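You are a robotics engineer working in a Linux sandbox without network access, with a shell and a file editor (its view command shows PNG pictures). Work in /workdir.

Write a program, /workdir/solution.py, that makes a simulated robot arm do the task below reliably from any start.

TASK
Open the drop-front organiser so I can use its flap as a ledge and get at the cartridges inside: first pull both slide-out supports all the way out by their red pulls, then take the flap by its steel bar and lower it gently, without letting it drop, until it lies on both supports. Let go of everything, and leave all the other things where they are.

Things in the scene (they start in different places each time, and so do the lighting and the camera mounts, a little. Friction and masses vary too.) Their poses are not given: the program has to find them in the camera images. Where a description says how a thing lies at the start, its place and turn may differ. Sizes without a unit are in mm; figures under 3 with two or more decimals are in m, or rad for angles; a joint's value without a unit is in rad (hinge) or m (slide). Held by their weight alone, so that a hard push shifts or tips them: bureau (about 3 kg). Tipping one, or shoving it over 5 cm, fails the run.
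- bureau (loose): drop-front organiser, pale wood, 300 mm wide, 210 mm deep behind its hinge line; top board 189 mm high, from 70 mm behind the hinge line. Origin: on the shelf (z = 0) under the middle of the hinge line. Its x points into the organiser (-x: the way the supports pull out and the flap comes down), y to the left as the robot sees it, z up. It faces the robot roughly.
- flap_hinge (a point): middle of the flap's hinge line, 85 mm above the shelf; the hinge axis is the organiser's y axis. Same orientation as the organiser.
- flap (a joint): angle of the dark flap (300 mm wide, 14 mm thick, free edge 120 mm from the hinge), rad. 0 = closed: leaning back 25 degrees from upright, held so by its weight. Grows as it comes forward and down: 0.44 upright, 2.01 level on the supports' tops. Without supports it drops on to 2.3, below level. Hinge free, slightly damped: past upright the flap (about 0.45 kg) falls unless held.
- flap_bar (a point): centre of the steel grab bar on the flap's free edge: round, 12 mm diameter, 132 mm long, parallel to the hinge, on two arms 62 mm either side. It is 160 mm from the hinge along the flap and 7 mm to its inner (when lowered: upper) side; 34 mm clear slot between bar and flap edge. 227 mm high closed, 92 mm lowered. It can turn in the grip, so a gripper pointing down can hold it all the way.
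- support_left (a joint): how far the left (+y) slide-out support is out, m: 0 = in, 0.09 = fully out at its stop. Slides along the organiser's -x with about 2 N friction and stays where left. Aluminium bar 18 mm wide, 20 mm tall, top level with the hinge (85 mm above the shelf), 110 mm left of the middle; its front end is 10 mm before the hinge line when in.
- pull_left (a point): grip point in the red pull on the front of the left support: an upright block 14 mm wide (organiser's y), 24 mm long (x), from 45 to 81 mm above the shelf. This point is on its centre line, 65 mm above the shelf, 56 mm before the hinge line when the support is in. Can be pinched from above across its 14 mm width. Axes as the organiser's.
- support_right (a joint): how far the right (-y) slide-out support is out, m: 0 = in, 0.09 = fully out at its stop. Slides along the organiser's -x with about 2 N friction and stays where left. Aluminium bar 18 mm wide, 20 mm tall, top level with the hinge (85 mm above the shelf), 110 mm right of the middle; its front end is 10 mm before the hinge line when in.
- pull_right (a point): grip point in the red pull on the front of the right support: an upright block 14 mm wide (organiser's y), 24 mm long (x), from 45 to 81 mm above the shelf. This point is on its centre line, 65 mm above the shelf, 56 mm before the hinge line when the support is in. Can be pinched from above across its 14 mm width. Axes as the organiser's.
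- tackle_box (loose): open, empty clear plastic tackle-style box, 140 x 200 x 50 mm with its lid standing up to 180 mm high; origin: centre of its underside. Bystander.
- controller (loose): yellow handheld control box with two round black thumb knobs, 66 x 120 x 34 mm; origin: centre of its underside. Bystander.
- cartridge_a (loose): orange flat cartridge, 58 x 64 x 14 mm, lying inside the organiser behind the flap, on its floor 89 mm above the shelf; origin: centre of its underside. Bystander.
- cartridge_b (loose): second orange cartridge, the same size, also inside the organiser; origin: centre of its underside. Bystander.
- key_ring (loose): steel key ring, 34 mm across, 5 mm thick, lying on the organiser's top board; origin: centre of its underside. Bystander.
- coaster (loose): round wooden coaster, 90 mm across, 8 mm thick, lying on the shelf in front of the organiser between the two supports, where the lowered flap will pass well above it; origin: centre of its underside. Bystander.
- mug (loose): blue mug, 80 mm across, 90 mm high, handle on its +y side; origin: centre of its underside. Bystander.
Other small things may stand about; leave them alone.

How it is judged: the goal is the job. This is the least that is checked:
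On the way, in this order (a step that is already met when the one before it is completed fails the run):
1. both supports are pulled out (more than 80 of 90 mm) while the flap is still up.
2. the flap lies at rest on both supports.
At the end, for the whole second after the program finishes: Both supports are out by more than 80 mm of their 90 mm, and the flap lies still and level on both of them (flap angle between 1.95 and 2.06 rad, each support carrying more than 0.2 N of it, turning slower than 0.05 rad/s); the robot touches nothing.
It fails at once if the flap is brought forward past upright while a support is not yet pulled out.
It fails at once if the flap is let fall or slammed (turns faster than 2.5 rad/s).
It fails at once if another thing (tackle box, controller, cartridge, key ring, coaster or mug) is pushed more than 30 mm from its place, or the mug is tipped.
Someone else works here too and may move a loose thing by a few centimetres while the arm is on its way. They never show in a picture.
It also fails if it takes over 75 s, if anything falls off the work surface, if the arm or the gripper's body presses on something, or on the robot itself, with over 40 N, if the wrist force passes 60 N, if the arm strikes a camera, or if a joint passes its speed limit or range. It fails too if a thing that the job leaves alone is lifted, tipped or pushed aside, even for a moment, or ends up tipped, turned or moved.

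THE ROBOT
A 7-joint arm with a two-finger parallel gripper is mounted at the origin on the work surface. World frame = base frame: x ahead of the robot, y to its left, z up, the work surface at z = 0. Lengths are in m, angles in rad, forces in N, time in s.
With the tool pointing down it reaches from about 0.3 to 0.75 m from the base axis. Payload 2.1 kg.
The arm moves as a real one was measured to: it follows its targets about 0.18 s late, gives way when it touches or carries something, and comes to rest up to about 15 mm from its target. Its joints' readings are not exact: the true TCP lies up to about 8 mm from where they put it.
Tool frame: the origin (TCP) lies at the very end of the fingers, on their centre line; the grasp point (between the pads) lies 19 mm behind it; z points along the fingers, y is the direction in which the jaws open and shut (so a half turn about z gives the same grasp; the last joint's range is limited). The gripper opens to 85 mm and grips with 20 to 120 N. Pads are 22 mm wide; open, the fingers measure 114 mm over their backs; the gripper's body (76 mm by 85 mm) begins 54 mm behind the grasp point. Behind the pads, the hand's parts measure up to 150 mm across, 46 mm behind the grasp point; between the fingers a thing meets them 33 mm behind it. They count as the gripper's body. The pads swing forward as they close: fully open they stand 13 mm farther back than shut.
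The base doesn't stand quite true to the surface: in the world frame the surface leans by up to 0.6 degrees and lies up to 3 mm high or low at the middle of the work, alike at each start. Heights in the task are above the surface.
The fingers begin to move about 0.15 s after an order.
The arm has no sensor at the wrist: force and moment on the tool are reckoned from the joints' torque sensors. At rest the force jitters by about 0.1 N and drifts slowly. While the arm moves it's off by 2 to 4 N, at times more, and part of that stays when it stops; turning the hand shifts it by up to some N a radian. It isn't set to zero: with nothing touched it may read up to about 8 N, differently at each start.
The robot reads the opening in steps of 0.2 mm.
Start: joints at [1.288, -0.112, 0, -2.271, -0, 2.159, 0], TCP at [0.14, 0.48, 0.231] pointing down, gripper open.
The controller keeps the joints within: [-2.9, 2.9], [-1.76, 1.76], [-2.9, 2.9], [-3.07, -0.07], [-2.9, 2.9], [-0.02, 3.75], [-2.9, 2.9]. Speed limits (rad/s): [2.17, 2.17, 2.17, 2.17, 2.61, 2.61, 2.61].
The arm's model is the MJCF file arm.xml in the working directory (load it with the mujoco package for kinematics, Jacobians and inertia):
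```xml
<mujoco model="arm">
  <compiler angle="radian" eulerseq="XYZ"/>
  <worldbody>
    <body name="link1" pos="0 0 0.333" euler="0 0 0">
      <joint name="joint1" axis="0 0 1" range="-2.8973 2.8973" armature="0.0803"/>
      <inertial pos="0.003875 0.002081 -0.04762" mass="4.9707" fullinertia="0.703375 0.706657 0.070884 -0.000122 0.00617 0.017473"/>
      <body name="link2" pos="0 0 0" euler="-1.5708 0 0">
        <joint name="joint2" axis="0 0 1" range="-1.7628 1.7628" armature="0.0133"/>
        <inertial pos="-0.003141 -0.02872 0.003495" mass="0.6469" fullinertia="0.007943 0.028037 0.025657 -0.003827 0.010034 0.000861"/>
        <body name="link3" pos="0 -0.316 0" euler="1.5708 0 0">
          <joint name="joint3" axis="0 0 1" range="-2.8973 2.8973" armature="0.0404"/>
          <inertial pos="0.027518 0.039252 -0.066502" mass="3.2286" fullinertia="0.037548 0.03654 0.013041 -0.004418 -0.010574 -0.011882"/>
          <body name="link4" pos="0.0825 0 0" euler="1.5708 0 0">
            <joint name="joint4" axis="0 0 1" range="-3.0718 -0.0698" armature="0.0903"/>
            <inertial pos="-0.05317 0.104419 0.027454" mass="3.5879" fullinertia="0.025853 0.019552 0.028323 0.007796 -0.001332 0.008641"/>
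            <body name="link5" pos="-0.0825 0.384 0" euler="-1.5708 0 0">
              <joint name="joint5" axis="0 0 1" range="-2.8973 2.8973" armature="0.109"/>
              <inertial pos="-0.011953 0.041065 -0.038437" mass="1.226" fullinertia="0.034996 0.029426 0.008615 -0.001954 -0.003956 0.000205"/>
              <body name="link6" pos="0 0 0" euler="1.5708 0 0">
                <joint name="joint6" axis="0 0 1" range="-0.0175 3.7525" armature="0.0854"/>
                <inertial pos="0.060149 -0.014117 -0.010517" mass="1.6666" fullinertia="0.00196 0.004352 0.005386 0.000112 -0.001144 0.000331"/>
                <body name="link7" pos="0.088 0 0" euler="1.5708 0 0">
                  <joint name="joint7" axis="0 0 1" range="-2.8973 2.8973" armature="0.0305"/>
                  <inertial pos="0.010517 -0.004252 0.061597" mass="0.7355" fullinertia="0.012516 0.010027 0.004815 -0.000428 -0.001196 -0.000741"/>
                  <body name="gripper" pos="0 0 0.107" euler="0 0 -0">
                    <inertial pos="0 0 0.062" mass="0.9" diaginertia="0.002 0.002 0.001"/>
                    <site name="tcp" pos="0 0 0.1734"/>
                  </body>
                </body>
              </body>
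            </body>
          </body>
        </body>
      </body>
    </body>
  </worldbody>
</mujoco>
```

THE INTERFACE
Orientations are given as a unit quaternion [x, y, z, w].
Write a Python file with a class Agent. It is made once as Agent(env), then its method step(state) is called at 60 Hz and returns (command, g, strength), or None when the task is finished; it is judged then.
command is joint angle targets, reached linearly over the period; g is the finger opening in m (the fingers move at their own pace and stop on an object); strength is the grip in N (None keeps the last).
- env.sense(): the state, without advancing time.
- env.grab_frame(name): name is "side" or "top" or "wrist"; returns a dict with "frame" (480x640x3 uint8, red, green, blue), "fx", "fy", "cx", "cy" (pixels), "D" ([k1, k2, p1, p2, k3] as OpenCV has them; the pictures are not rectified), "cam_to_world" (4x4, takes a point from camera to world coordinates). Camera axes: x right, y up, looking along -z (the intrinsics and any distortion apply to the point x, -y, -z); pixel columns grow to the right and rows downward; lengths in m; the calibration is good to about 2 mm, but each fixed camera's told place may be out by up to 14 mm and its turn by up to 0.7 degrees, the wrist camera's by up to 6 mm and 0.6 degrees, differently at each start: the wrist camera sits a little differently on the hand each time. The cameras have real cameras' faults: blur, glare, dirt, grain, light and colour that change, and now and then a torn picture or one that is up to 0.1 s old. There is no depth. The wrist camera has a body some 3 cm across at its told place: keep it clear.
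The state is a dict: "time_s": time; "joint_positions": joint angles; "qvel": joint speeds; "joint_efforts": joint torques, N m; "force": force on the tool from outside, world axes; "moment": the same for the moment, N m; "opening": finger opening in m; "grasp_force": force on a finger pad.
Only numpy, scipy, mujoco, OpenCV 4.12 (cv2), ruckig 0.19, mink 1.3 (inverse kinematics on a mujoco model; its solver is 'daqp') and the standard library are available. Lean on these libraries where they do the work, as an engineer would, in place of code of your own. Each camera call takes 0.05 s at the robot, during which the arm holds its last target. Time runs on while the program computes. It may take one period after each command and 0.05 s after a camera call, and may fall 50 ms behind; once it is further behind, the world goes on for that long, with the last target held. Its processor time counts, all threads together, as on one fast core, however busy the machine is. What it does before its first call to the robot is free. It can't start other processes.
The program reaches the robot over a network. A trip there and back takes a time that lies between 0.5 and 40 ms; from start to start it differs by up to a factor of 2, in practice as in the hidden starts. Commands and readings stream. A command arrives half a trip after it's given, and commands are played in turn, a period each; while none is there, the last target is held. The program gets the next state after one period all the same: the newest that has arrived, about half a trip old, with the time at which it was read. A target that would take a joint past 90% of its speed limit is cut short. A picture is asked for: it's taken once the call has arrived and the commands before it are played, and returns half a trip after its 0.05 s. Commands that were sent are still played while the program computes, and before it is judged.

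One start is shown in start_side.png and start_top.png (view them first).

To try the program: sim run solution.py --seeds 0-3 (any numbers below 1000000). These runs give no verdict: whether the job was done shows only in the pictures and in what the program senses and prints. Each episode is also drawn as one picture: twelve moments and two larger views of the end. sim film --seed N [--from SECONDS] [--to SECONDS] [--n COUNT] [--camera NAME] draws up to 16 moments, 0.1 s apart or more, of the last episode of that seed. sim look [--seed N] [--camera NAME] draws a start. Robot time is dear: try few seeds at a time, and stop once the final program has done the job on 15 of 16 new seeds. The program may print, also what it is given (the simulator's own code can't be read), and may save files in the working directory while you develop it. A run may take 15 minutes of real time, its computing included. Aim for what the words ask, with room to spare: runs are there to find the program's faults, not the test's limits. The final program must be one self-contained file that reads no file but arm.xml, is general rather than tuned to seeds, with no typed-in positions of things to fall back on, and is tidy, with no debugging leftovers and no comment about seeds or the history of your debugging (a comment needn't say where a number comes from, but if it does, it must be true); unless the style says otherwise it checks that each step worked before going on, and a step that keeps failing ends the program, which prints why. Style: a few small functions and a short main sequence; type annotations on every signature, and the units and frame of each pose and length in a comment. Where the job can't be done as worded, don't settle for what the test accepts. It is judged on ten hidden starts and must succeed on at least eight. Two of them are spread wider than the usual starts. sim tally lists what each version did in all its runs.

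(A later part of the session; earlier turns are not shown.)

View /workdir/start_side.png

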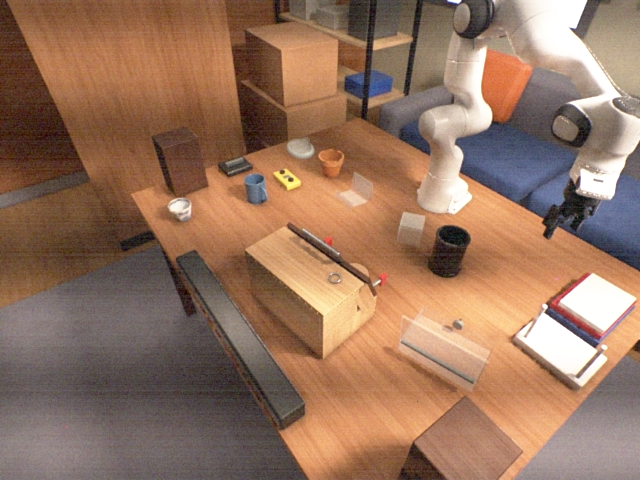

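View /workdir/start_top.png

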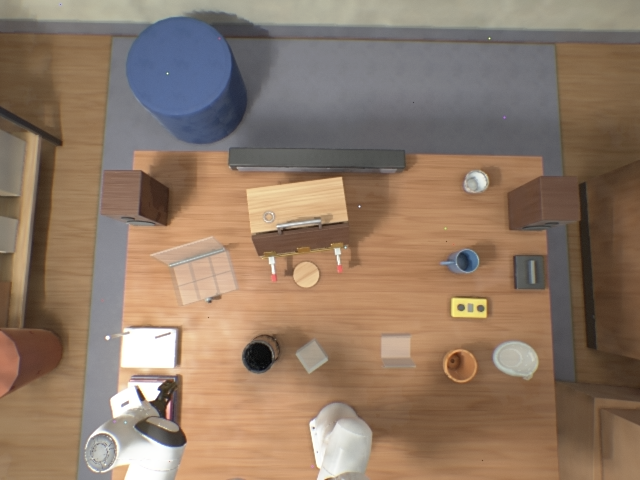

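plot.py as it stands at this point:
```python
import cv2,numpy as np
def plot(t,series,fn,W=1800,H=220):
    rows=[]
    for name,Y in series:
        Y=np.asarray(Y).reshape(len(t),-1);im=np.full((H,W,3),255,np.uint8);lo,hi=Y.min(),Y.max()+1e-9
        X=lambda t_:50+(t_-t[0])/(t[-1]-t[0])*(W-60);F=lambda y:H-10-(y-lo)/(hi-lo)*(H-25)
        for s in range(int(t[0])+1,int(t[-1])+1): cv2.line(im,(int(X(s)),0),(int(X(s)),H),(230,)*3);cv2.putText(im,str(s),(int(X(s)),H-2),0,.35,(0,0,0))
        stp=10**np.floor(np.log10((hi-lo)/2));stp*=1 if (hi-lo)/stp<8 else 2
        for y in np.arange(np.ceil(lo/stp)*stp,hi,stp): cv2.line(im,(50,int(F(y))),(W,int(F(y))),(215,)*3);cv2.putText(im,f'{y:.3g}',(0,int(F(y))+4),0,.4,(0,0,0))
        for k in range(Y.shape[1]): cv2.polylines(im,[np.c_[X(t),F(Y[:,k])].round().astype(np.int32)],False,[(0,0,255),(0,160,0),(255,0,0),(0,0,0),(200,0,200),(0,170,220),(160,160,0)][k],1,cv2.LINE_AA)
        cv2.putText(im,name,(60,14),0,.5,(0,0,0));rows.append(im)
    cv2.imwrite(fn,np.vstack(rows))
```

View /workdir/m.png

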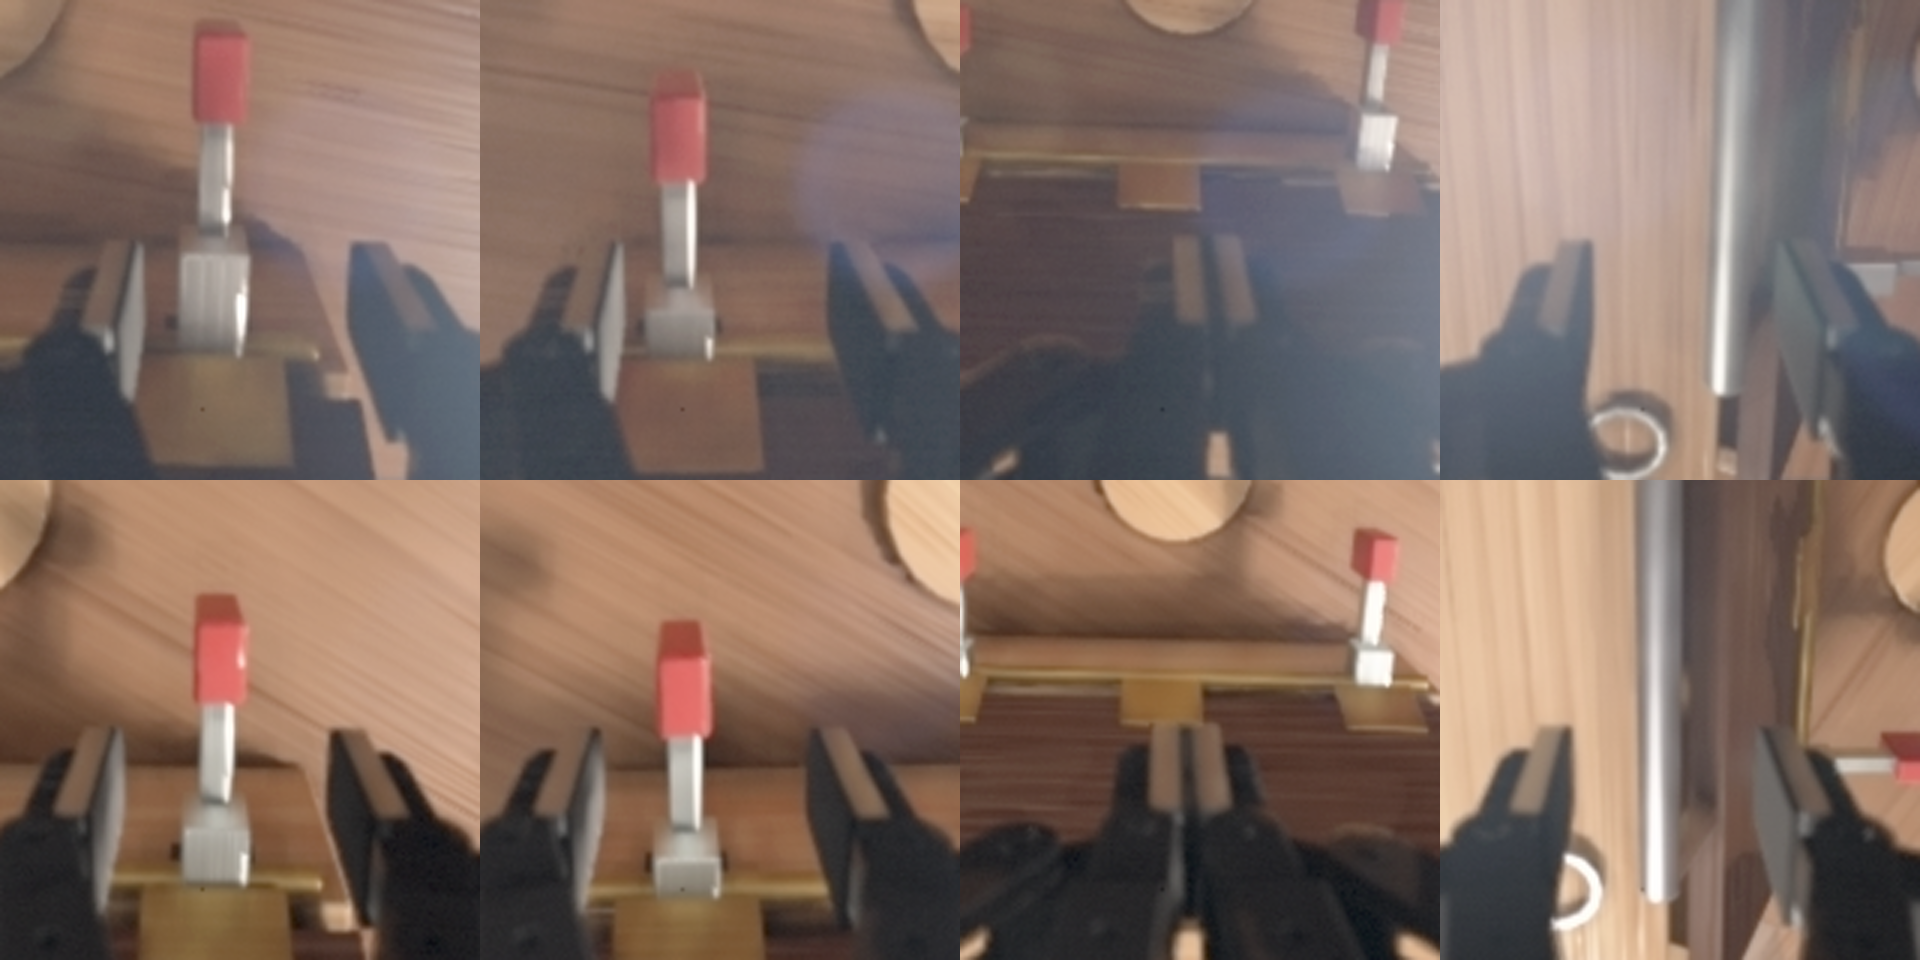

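```bash
cd /workdir; cat > solution.py <<'E'
"""Open the drop-front organiser: pull both supports out, then lower the flap onto them.

Lengths are in m, angles in rad, forces in N, times in s. A pose is [x, y, z, yaw] in the
world frame: of the organiser's origin, or of the TCP with the tool pointing down.
"""
from collections import deque
from itertools import product
from typing import Any, Callable, Generator, Iterator

import cv2
import mink
import mujoco
import numpy as np
import ruckig
from scipy.optimize import least_squares
from scipy.spatial.transform import Rotation

Array = np.ndarray
Shot = dict[str, Any]  # what env.grab_frame returns
Motion = Generator[Array, None, Any]  # yields one joint command per period
Path = Callable[[float], Array]  # distance along a path (m) -> world position (m)

DT = 1 / 60
TRIES = 3
QUARTER = np.pi / 2

# The organiser: m, in its own frame.
HINGE = np.array([0.0, 0.0, 0.085])
LEAN, LEVEL = np.radians(25), 2.01  # closed flap's lean; flap angle on the supports (rad)
BAR_ALONG, BAR_INWARD, BAR_WIDTH = 0.160, 0.007, 0.012
BOARD_FRONT, BOARD_BACK, BOARD_SIDE, BOARD_TOP = 0.070, 0.210, 0.150, 0.189
PULL_TOPS = {"left": np.array([-0.056, 0.110, 0.081]),  # centres of the top faces, supports in
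             "right": np.array([-0.056, -0.110, 0.081])}
PULL_CORNERS = np.array(list(product((-0.012, 0.012), (-0.007, 0.007), (0.0, -0.036))))
PULL_WIDTH = 0.014
STROKE, OUT = 0.090, 0.085  # a support's travel; the least that counts as all the way out

# The hand: m.
GRASP_DEPTH = 0.019  # grasp point behind the TCP
OPEN, AJAR, LET_GO = 0.085, 0.042, 0.030  # openings: to look, to approach, to release
HOVER = 0.035  # TCP above a handle before going down to it
SURVEY_HEIGHT, SURVEY_SIDE, SURVEY_REACH = 0.37, 0.09, 0.67  # organiser z and y; base radius
FINGER_ROW = 265  # px: the fingers may hide the wrist picture below this row
GRIP = 35.0  # N


class Failed(Exception):
    """A step did not work and the job cannot go on."""


# ---------------------------------------------------------------- geometry

def turn_z(yaw: float) -> Array:
    """Rotation matrix about z."""
    c, s = np.cos(yaw), np.sin(yaw)
    return np.array([[c, -s, 0.0], [s, c, 0.0], [0.0, 0.0, 1.0]])


def place(pose: Array, points: Array) -> Array:
    """Organiser-frame points (m) in the world frame."""
    return points @ turn_z(pose[3]).T + pose[:3]


def hand_at(pose: Array, point: Array, turn: float = 0.0) -> Array:
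    """TCP pose (world) at an organiser-frame point (m); jaws along its y, turned by `turn`."""
    return np.r_[place(pose, point), pose[3] + turn]


def grid(*axes: Any) -> Array:
    """Every combination of the axes' values, one per row."""
    return np.stack(np.meshgrid(*axes, indexing="ij"), -1).reshape(-1, len(axes))


def on_flap(angle: float, along: float, inward: float = 0.0) -> Array:
    """Organiser-frame position (m) of a point `along` the flap and `inward` of its outer face."""
    s, c = np.sin(LEAN - angle), np.cos(LEAN - angle)
    return HINGE + [along * s + inward * c, 0.0, along * c - inward * s]


def pull_top(side: str, slide: float) -> Array:
    """Organiser-frame centre (m) of a pull's top face, with its support out by `slide` (m)."""
    return PULL_TOPS[side] - [slide, 0.0, 0.0]


# ---------------------------------------------------------------- vision

def project(shot: Shot, points: Array) -> Array:
    """Pixels of world points (m). The slight tangential distortion is left out."""
    camera = np.asarray(shot["cam_to_world"])
    p = (points - camera[:3, 3]) @ camera[:3, :3]
    x, y = -p[..., 0] / p[..., 2], p[..., 1] / p[..., 2]
    k1, k2, _, _, k3 = shot["D"]
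    r2 = x * x + y * y
    scale = 1 + r2 * (k1 + r2 * (k2 + r2 * k3))
    return np.stack([shot["fx"] * x * scale + shot["cx"], shot["fy"] * y * scale + shot["cy"]], -1)


def remount(shot: Shot, mount: Array) -> Shot:
    """The shot with its camera shifted (m) and turned (rotation vector) in the camera frame."""
    change = np.eye(4)
    change[:3, 3], change[:3, :3] = mount[:3], Rotation.from_rotvec(mount[3:]).as_matrix()
    return {**shot, "cam_to_world": shot["cam_to_world"] @ change}


def paleness(shot: Shot) -> Array:
    """Image in which pale wood is bright, the flap is dark and white glare is toned down."""
    image = cv2.GaussianBlur(shot["frame"].astype(np.float32), (0, 0), 1.0)
    return np.log(np.maximum(image[..., 1] - 0.4 * image[..., 2], 0) + 10)


def sample(image: Array, pixels: Array) -> Array:
    """Image values at an (n, m, 2) array of pixels."""
    return cv2.remap(image, pixels.astype(np.float32), None, cv2.INTER_LINEAR,
                     borderMode=cv2.BORDER_REPLICATE)


def board_outline() -> tuple[Array, Array]:
    """Organiser-frame points (m) on the top board's edges, clear of the bar; outward normals."""
    xs = np.linspace(BOARD_FRONT + 0.015, BOARD_BACK - 0.01, 10)
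    ys = np.linspace(0.01 - BOARD_SIDE, BOARD_SIDE - 0.01, 24)
    edges = [(xs, BOARD_SIDE, (0, 1, 0)), (xs, -BOARD_SIDE, (0, -1, 0)),
             (BOARD_BACK, ys, (1, 0, 0)), (BOARD_FRONT, ys[np.abs(ys) > 0.085], (-1, 0, 0))]
    rows = np.array([[*p, *normal] for x, y, normal in edges for p in grid(x, y, BOARD_TOP)])
    return rows[:, :3], rows[:, 3:]


def best_pose(shot: Shot, points: Array, score: Callable[[Array], Array], centre: Array,
              span: tuple[float, ...], step: tuple[float, ...]) -> tuple[Array, float]:
    """Grid-search x, y, yaw around `centre` for the best score of the paleness at `points`."""
    image = paleness(shot)
    xs, ys, yaws = (np.arange(-a, a + b / 2, b) for a, b in zip(span, step))
    shifts = grid(xs, ys, 0.0)
    scores = np.array([
        score(sample(image, project(shot, shifts[:, None] + place(centre + [0, 0, 0, yaw], points))))
        for yaw in yaws])
    i, j = np.unravel_index(scores.argmax(), scores.shape)
    return centre + [*shifts[j], yaws[i]], scores[i, j]


def match_body(shot: Shot, centre: Array, span: tuple[float, ...]) -> Array | None:
    """Rough pose of the closed organiser, as a pale board behind a dark flap; None if unseen."""
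    ys = np.linspace(-0.135, 0.135, 7)
    board = grid([0.10, 0.145, 0.195], ys, BOARD_TOP)
    flap = np.array([on_flap(0.0, along) + [0, y, 0] for along in (0.025, 0.06, 0.10) for y in ys])
    around = np.vstack([grid([0.02, 0.05], [-0.19, 0.19], 0.14),
                        grid([0.10, 0.145, 0.195], [-0.18, 0.18], BOARD_TOP),
                        grid(-0.035, [-0.15, -0.07, 0.07, 0.15], HINGE[2])])
    pattern = np.repeat([1.0, -1.0, 0.0], [len(board), len(flap), len(around)])

    def correlation(values: Array) -> Array:
        return values @ pattern / np.sqrt((values.var(1) + 0.005) * len(pattern) * (pattern @ pattern))

    pose, score = best_pose(shot, np.vstack([board, flap, around]), correlation, centre, span,
                            (0.012, 0.015, 0.1))
    return pose if score > 0.55 else None


def match_outline(shot: Shot, centre: Array, last_row: int) -> Array:
    """Organiser pose near `centre` that best fits the board's outline above pixel `last_row`."""
    points, normals = board_outline()
    rows = project(shot, place(centre, points))[:, 1]
    seen = (rows > 0) & (rows < last_row)
    pairs = np.vstack([(points + gap * normals)[seen] for gap in (-0.004, 0.004)])

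    def contrast(values: Array) -> Array:
        inside, outside = np.hsplit(values, 2)
        return np.tanh((inside - outside) / 0.25).mean(1)

    return best_pose(shot, pairs, contrast, centre, (0.027, 0.027, 0.15), (0.003, 0.003, 0.02))[0]


def trace_outline(shot: Shot, pose: Array) -> tuple[Array, Array, Array]:
    """Outline points (organiser frame, m), the pixels they are seen at, their image normals."""
    points, normals = board_outline()
    pixels = project(shot, place(pose, points))
    across = project(shot, place(pose, points + 0.001 * normals)) - pixels
    across /= np.linalg.norm(across, axis=1, keepdims=True)
    offsets = np.arange(-6, 6.1, 0.25)  # px
    profiles = sample(np.exp(paleness(shot)), pixels[:, None] + offsets[:, None] * across[:, None])
    drops = (profiles[:, :-8] - profiles[:, 8:]) / profiles.max(1, keepdims=True)
    good = (drops.max(1) > 0.04) & (pixels[:, 1] > 6) & (pixels[:, 1] < FINGER_ROW)
    found = pixels + offsets[4:-4][drops.argmax(1), None] * across
    return points[good], found[good], across[good]


def fit_outline(shots: list[Shot], poses: list[Array], mount: Array | None) -> tuple[Array, Array]:
    """Organiser pose fitted to wrist shots, starting from a pose for each, and the camera's
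    mounting error, which is fitted too if not given."""
    start = np.zeros(6) if mount is None else mount
    spread = np.repeat([0.003, 0.004], 3) if mount is None else 1e-5  # m, rad
    traces = [trace_outline(remount(shot, start), pose) for shot, pose in zip(shots, poses)]

    def misfit(x: Array) -> Array:
        errors = np.concatenate([
            ((project(remount(shot, x[4:]), place(x[:4], points)) - found) * across).sum(1)
            for shot, (points, found, across) in zip(shots, traces)])  # px
        robust = errors / np.sqrt(1 + np.abs(errors))
        return np.r_[robust / 2, (x[2] - poses[-1][2]) / 0.004, (x[4:] - start) / spread]

    fit = least_squares(misfit, np.r_[poses[-1], start], x_scale="jac", max_nfev=20)
    if np.sum(np.abs(fit.fun[:-7]) < 0.5) < 15 * len(shots):
        raise Failed("the organiser's top board cannot be made out")
    return fit.x[:4], fit.x[4:]


def pull_kernel(corners: Array) -> Array:
    """Filter for a pull with these corners (px from its top's centre): top face less surround.
    The side faces count as neither, since shade and glare take their colour away."""
    half = int(np.abs(corners[::2]).max()) + 5
    masks = []
    for outline in (corners[::2], corners):
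        mask = np.zeros((8 * (2 * half + 1),) * 2, np.float32)
        cv2.fillConvexPoly(mask, cv2.convexHull(((outline + half + 0.5) * 8).astype(np.int32)), 1.0)
        masks.append(cv2.resize(mask, None, fx=1 / 8, fy=1 / 8, interpolation=cv2.INTER_AREA))
    top, whole = masks
    surround = np.maximum(cv2.dilate(top, np.ones((7, 7))) - whole, 0)
    return top / top.sum() - surround / surround.sum()


def find_pull(shot: Shot, pose: Array, guesses: list[Array]) -> Array | None:
    """Organiser-frame centre (m) of a pull's top face near one of the guesses; None if unseen."""
    r, g, b = cv2.split(cv2.GaussianBlur(shot["frame"].astype(np.float32), (0, 0), 0.7))
    redness = np.minimum(r + b - 2 * g, r - g) / (r + g + b + 60)
    shifts = grid(np.arange(-0.018, 0.018, 0.0005), np.arange(-0.018, 0.018, 0.0005), 0.0)
    best, best_score = None, 0.02
    for guess in guesses:
        pixels = project(shot, place(pose, guess + shifts))
        corners = project(shot, place(pose, guess + PULL_CORNERS)) - project(shot, place(pose, guess))
        scores = sample(cv2.filter2D(redness, -1, pull_kernel(corners)), pixels[None])[0]
        if scores.max() > best_score:
            best, best_score = guess + shifts[scores.argmax()], scores.max()
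    return best


# ---------------------------------------------------------------- motion

class Arm:
    """Moves the TCP, tool down, trimming away tracking error or giving way to contact."""

    def __init__(self) -> None:
        model = mujoco.MjModel.from_xml_path("arm.xml")
        model.jnt_range += [0.08, -0.08]
        self.target, self.actual = mink.Configuration(model), mink.Configuration(model)
        self.limits = [mink.ConfigurationLimit(model)]
        self.tool = mink.FrameTask("tcp", "site", 1.0, 0.5)
        self.elbow = mink.PostureTask(model, [0, 0, 0.02, 0, 0, 0, 0])
        self.elbow.set_target(np.zeros(7))
        self.opening = OPEN  # ordered, m
        self.force, self.tare = np.zeros(3), np.zeros(3)  # smoothed reading and its zero, world

    def sense(self, state: dict[str, Any]) -> None:
        """Take in a new state."""
        self.state = state
        self.actual.update(np.asarray(state["joint_positions"]))
        tcp = self.actual.get_transform_frame_to_world("tcp", "site").as_matrix()
        self.pose = np.r_[tcp[:3, 3], np.arctan2(tcp[1, 0], tcp[0, 0])]
        self.force += 0.25 * (state["force"] - self.force)

    def relax(self) -> None:
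        """Make the present pose the goal, so that the arm stops pushing."""
        self.target.update(self.actual.q)
        self.goal, self.expected, self.trim = self.pose.copy(), self.pose.copy(), np.zeros(4)
        self.sent = deque([self.goal], maxlen=8)  # the goals of the arm's dead time

    def command(self, goal: Array, soft: Array | None = None) -> Array:
        """Joint targets for a TCP pose. In contact, the projector `soft` picks the world
        directions in which to give way to force; otherwise the tracking error is integrated."""
        self.goal = goal
        self.sent.append(goal)
        self.expected += (self.sent[0] - self.expected) * DT / 0.13
        if soft is None:
            self.trim += 2.5 * DT * ((self.expected - self.pose + np.pi) % (2 * np.pi) - np.pi)
        else:
            push = soft @ (self.force - self.tare)
            self.trim[:3] += 0.002 * DT * push * (1 - 2.0 / max(np.linalg.norm(push), 2.0))
        self.trim = np.clip(self.trim, [-0.025] * 3 + [-0.08], [0.025] * 3 + [0.08])
        pose = goal + self.trim
        down = mink.SO3.from_matrix(turn_z(pose[3]) @ np.diag([1.0, -1.0, -1.0]))
        self.tool.set_target(mink.SE3.from_rotation_and_translation(down, pose[:3]))
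        change = mink.solve_ik(self.target, [self.tool, self.elbow], 1.0, "daqp", 1e-4, limits=self.limits)
        self.target.integrate_inplace(change * min(1.0, 1.85 * DT / (np.abs(change).max() + 1e-9)), 1.0)
        return self.target.q

    def move(self, goal: Array, speed: float = 0.3, settle: float = 1.2, guard: float = 20.0) -> Motion:
        """Go straight to a TCP pose at `speed` (m/s) and wait up to `settle` (s) to rest there.
        Returns False if it stopped short because the force changed by `guard` (N)."""
        plan, trajectory = ruckig.InputParameter(4), ruckig.Trajectory(4)
        plan.current_position, plan.target_position = list(self.goal), list(goal)
        plan.max_velocity = [speed] * 3 + [1.7]
        plan.max_acceleration, plan.max_jerk = [0.7] * 3 + [4.0], [4.0] * 3 + [20.0]
        plan.synchronization = ruckig.Synchronization.Phase
        ruckig.Ruckig(4).calculate(plan, trajectory)
        free = self.force.copy()
        for t in np.arange(DT, trajectory.duration + settle + DT, DT):
            yield self.command(np.array(trajectory.at_time(min(t, trajectory.duration))[0]))
            if np.linalg.norm(self.force - free) > guard:
                self.relax()
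                return False
            if (t > trajectory.duration + 0.3 and np.abs(self.state["qvel"]).max() < 0.02
                    and np.linalg.norm(goal[:3] - self.pose[:3]) < 0.0015):
                break
        return True

    def travel(self, goal: Array, speed: float = 0.3, settle: float = 1.2) -> Motion:
        """A move through what should be free space."""
        if not (yield from self.move(goal, speed, settle)):
            raise Failed("the arm met something on its way")

    def rise(self, height: float) -> Motion:
        """Go straight up by `height` (m)."""
        yield from self.travel(self.goal + [0, 0, height, 0], 0.15, 0.15)

    def grasp(self, goal: Array, width: float) -> Motion:
        """Go down to a TCP pose and close gently. Returns whether something `width` (m) wide
        is held; if not, the hand is open and back up."""
        above = self.goal
        if (yield from self.move(goal, 0.07, guard=9.0)):
            self.tare = self.force.copy()
            for opening in np.r_[np.linspace(AJAR, width - 0.004, 40), np.zeros(30)]:
                self.opening = opening
                yield self.command(goal, np.eye(3))
            if abs(self.state["opening"] - width) < 0.004 and self.state["grasp_force"] > 5:
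                return True
            yield from self.release()
        yield from self.travel(above, 0.1, 0.0)
        return False

    def release(self) -> Motion:
        """Stop pushing, then open the fingers slowly."""
        self.relax()
        for opening in np.r_[np.zeros(15), np.linspace(self.state["opening"], LET_GO, 25), [LET_GO] * 15]:
            self.opening = opening
            yield self.command(self.goal)

    def follow(self, path: Path, length: float, doubt: float) -> Motion:
        """Lead a held handle along its path to a stop expected after `length` +- `doubt` (m),
        giving way sideways. Returns how far (m) it went and whether it met a stop."""
        origin, yaw = self.goal[:3] - path(0.0), self.goal[3]
        start = self.pose[:3] - path(0.0)
        sent = gone = speed = drag = 0.0
        while gone < length + 2 * doubt and self.state["opening"] > 0.006:
            ahead = (path(gone + 1e-4) - path(gone)) / 1e-4
            gone += ahead @ (self.pose[:3] - start - path(gone))
            resistance = -ahead @ (self.force - self.tare)
            if gone < length - doubt:
                drag += 0.05 * (resistance - drag)
            if resistance > 14 or sent - gone > 0.05 or (gone > length - doubt and resistance > drag + 4):
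                return gone, True
            speed = min(speed + 0.15 * DT, np.clip(1.5 * (length - doubt - gone) + 0.012, 0.012, 0.06))
            sent += speed * DT
            yield self.command(np.r_[origin + path(sent), yaw], np.eye(3) - np.outer(ahead, ahead))
        return gone, False


# ---------------------------------------------------------------- the job

class Agent:
    """Runs the job, one control period per call of step."""

    def __init__(self, env: Any) -> None:
        self.env, self.arm = env, Arm()
        self.pose = np.zeros(4)  # the organiser's, world frame
        self.mount = np.zeros(6)  # the wrist camera's mounting error, see remount
        self.slides: dict[str, float] = {}  # how far each support is out, m
        self.job: Iterator[Array] = self.run()

    def step(self, state: dict[str, Any]) -> tuple[Array, float, float] | None:
        """The next command, or None once the job is done or given up."""
        self.arm.sense(state)
        try:
            return next(self.job), self.arm.opening, GRIP
        except StopIteration:
            print("Done: the flap lies on both supports.")
        except Failed as reason:
            print(f"Stopped: {reason}.")
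        return None

    def run(self) -> Motion:
        """The main sequence."""
        self.arm.relax()
        self.spot_organiser()
        yield from self.arm.rise(0.1)
        yield from self.open_supports()
        yield from self.take_bar()
        yield from self.lower_flap()
        yield from self.check_end()

    def look(self, camera: str) -> Shot:
        """The median of three pictures, which removes a torn one and some of the grain."""
        shots = [self.env.grab_frame(camera) for _ in range(3)]
        a, b, c = (shot["frame"] for shot in shots)
        return {**shots[1], "frame": np.clip(c, np.minimum(a, b), np.maximum(a, b))}

    def spot_organiser(self) -> None:
        """Search all that is within reach ahead of the robot with the top camera."""
        for _ in range(TRIES):
            shot = self.look("top")
            pose = match_body(shot, np.array([0.55, 0.0, 0.0, 0.0]), (0.22, 0.42, 1.1))
            if pose is not None:
                self.pose = match_outline(shot, pose, len(shot["frame"]))
                return
        raise Failed("the top camera does not show the organiser")

    def go_above(self, turn: float) -> Motion:
        """Go to where the wrist camera sees board and pulls, with the hand turned by +-QUARTER."""
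        goal = hand_at(self.pose, np.array([0.0, np.sign(turn) * SURVEY_SIDE, SURVEY_HEIGHT]), turn)
        goal[:2] *= min(1.0, SURVEY_REACH / np.linalg.norm(goal[:2]))
        self.arm.opening = OPEN
        yield from self.arm.travel(goal, settle=0.7)

    def survey(self, turns: tuple[float, ...]) -> Motion:
        """Measure the organiser's pose and slides from above. Two opposite turns of the hand
        also show how the camera is mounted."""
        mount = self.mount if len(turns) == 1 else None
        shots, poses = [], []
        for turn in turns:
            yield from self.go_above(turn)
            shots.append(self.look("wrist"))
            shot = shots[-1] if mount is None else remount(shots[-1], mount)
            rough = match_body(shot, self.pose, (0.072, 0.075, 0.3))
            self.pose = match_outline(shot, self.pose if rough is None else rough, FINGER_ROW)
            poses.append(self.pose)
        self.pose, self.mount = fit_outline(shots, poses, mount)
        self.measure_slides(remount(shots[-1], self.mount))

    def measure_slides(self, shot: Shot) -> None:
        """Find how far out each support is; one whose pull is not seen counts as in."""
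        for side in PULL_TOPS:
            top = find_pull(shot, self.pose, [pull_top(side, s) for s in np.linspace(0, STROKE, 4)])
            self.slides[side] = 0.0 if top is None else PULL_TOPS[side][0] - top[0]

    def open_supports(self) -> Motion:
        """Pull out the supports that are not out, until both are seen at their stops."""
        for _ in range(TRIES):
            yield from self.survey((QUARTER, -QUARTER))
            for side in ("right", "left"):
                if self.slides[side] < OUT and not (yield from self.pull_out(side)):
                    print(f"The {side} support did not come out; looking again.")
                    break
            else:
                yield from self.survey((QUARTER,))
                if min(self.slides.values()) >= OUT:
                    return
        raise Failed("the supports could not both be pulled out")

    def pull_out(self, side: str) -> Motion:
        """Pinch one pull and draw it to its stop. Returns whether that worked."""
        arm, expected = self.arm, pull_top(side, self.slides[side])
        arm.opening = AJAR
        yield from arm.travel(hand_at(self.pose, expected + [0, 0, HOVER]))
        top = find_pull(remount(self.look("wrist"), self.mount), self.pose, [expected])
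        if top is None or np.linalg.norm(top - expected) > 0.009:
            return False
        if not (yield from arm.grasp(hand_at(self.pose, top - [0, 0, 0.012 + GRASP_DEPTH]), PULL_WIDTH)):
            return False
        length = STROKE - self.slides[side]
        gone, stopped = yield from arm.follow(lambda s: place(self.pose, pull_top(side, s)), length, 0.008)
        yield from arm.release()
        yield from arm.rise(0.07)
        return stopped and gone > length - 0.008

    def take_bar(self) -> Motion:
        """Grip the bar from above, after a close look to see that the organiser is still there."""
        bar = on_flap(0.0, BAR_ALONG, BAR_INWARD)
        for _ in range(TRIES):
            self.arm.opening = AJAR
            yield from self.arm.travel(hand_at(self.pose, bar + [0, 0, HOVER], QUARTER))
            shot, before = self.look("wrist"), self.pose
            near = match_outline(remount(shot, self.mount), before, FINGER_ROW)
            self.pose, _ = fit_outline([shot], [near], self.mount)
            goal = hand_at(self.pose, bar - [0, 0, GRASP_DEPTH], QUARTER)
            if np.linalg.norm(place(self.pose, bar) - place(before, bar)) < 0.009:
                if (yield from self.arm.grasp(goal, BAR_WIDTH)):
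                    return
            print("The bar was not taken; looking again.")
            self.pose = before
            yield from self.survey((QUARTER,))
        raise Failed("the flap's bar could not be gripped")

    def lower_flap(self) -> Motion:
        """Lead the bar round the hinge until the supports take the flap, and only then let go."""
        length, doubt = LEVEL * BAR_ALONG, 0.018  # m of arc; the bar may roll along the pads
        gone, stopped = yield from self.arm.follow(
            lambda s: place(self.pose, on_flap(s / BAR_ALONG, BAR_ALONG, BAR_INWARD)), length, doubt)
        if not stopped or gone < length - doubt:
            raise Failed(f"the flap did not land on the supports (hand at {gone / BAR_ALONG:.2f} rad)")
        yield from self.arm.release()
        yield from self.arm.rise(0.07)

    def check_end(self) -> Motion:
        """Stand clear and see that the supports are still out."""
        yield from self.go_above(QUARTER)
        shot = self.look("wrist")
        near = match_outline(remount(shot, self.mount), self.pose, FINGER_ROW)
        self.pose, _ = fit_outline([shot], [near], self.mount)
        self.measure_slides(remount(shot, self.mount))
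        if min(self.slides.values()) < OUT:
            raise Failed("a support is no longer seen all the way out")
E
cat > devtail.py <<'E'

import pickle as _pk, time as _tm
np.set_printoptions(precision=1,suppress=True,linewidth=160)
_A=Agent
def _wrap(name):
    f=globals()[name]
    def g(*a):
        r=f(*a)
        if name=='fit_outline': print('  fit',r[0]*1e3,r[1]*1e3,'from',a[1][-1]*1e3)
        if name=='find_pull' and len(a[2])==1: print('  pull',None if r is None else (r-a[2][0])*1e3)
        return r
    globals()[name]=g
_wrap('fit_outline');_wrap('find_pull')
_bp=best_pose
def best_pose(*a):
    r=_bp(*a);_sc.append(round(float(r[1]),2));return r
_sc=[]
class Agent(_A):
    def __init__(s,env):
        super().__init__(env);s.log=[];s.shots=[];s.extra=[];arm=s.arm;fo=arm.follow;gr=arm.grasp
        def follow(p,l,d):
            t=arm.state['time_s'];s.extra.append(env.grab_frame('wrist')['frame']);r=yield from fo(p,l,d)
            print(f'  follow t={t:.1f}-{arm.state["time_s"]:.1f} len {l*1e3:.1f} gone {r[0]*1e3:.1f}',r[1],'F',arm.force-arm.tare,'open',round(arm.state['opening']*1e3,1));return r
        def grasp(g,w):
            r=yield from gr(g,w);print('  grasp',r,'F',arm.force-arm.tare,'err',(arm.pose-g)*1e3,round(arm.state['opening']*1e3,1),round(arm.state['grasp_force']));return r
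        rl=arm.release
        def release():
            for i,q in enumerate(rl()):
                yield q
                if i==12: s.extra.append(env.grab_frame('wrist')['frame'])
        arm.follow=follow;arm.grasp=grasp;arm.release=release
    def look(s,c):
        r=super().look(c);s.shots.append((s.arm.state['time_s'],r,s.pose.copy(),s.mount.copy()));return r
    def spot_organiser(s):
        super().spot_organiser();print('  top',s.pose*1e3)
    def measure_slides(s,shot):
        super().measure_slides(shot);print('  slides',{k:round(float(v)*1e3,1) for k,v in s.slides.items()},round(s.arm.state['time_s'],1))
    def step(s,st):
        r=super().step(st);a=s.arm
        s.log.append(np.r_[st['time_s'],a.goal,a.pose,a.expected,a.trim,a.force,a.tare,st['opening'],st['grasp_force'],st['joint_positions']])
        if r is None:
            print('  scores',_sc);_pk.dump((np.array(s.log),s.shots,s.extra),open(f'd/r_{int(_tm.time()*100)}.pkl','wb'))
        return r
E
cat > show.py <<'E'
import sys,glob,pickle,cv2,numpy as np
from plot import plot
k=int(sys.argv[1]);L,sh,ex=pickle.load(open(sorted(glob.glob('d/r_*'))[k],'rb'))
plot(L[:,0],[('goal',L[:,1:4]),('pose-exp',(L[:,5:8]-L[:,9:12])*1e3),('trim',L[:,13:16]*1e3),('F-tare',L[:,17:20]-L[:,20:23]),('open',L[:,23]*1e3),('q',L[:,25:32])],'m0.png')
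im=[s[1]['frame'][...,::-1] for s in sh]+[e[...,::-1] for e in ex];im+=[im[0]*0]*3
cv2.imwrite('m1.png',cv2.resize(np.vstack([np.hstack(im[i:i+4]) for i in range(0,len(im)-3,4)]),None,fx=.75,fy=.75,interpolation=cv2.INTER_AREA))
E
cat solution.py devtail.py > dev.py; sim run dev.py --seeds 9; python show.py -1
```

```text
seed 9: ran (42.53 s, 0.38 s of it while the program computed)
  peaks (forces smoothed over 0.04 s; joint_speed as a share of its limit): {'wrist_N': 6.45, 'joint_speed': 0.68}
  printed:
      top [585. -72.   0. 170.]
      fit [575.6 -90.9   2.1 150.7] [-2.   0.4 -1.1  0.3 -0.2  0. ] from [579. -84.   0. 130.]
      slides {'left': 19.5, 'right': 6.5} 7.8
      pull [1.5 6.  0. ]
      grasp True F [-0.7 -0.7 -0.5] err [ 0.5  1.2 -0.2  1.3] 13.8 35
      follow t=14.8-18.5 len 83.5 gone 91.6 True F [ 5.6  3.2 -1.1] open 13.5
      pull [-3.  11.5  0. ]
    The left support did not come out; looking again.
      fit [570.9 -91.6   3.1 125.5] [-2.2 -0.7 -0.8 -0.6 -1.5 -0.4] from [572.6 -90.9   2.1 130.7]
      slides {'left': 17.5, 'right': 91.5} 28.9
      pull [-2.   9.5  0. ]
    The left support did not come out; looking again.
      fit [570.4 -91.4   4.1 125.4] [-2.3 -0.5 -0.7 -0.5 -1.5 -0.4] from [573.9 -88.6   3.1 125.5]
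      slides {'left': 17.0, 'right': 91.0} 37.9
      pull [-3.  9.  0.]
    The left support did not come out; looking again.
    Stopped: the supports could not both be pulled out.
      scores [0.93, 0.59, 0.86, 0.67, 0.92, 0.84, 0.87, 0.83, 0.91, 0.96, 0.87, 0.82, 0.92, 0.85]
seed 9 drawn, picture: /workdir/pics/film_5_9.png
1 run
```

View /workdir/m0.png

View /workdir/m1.png

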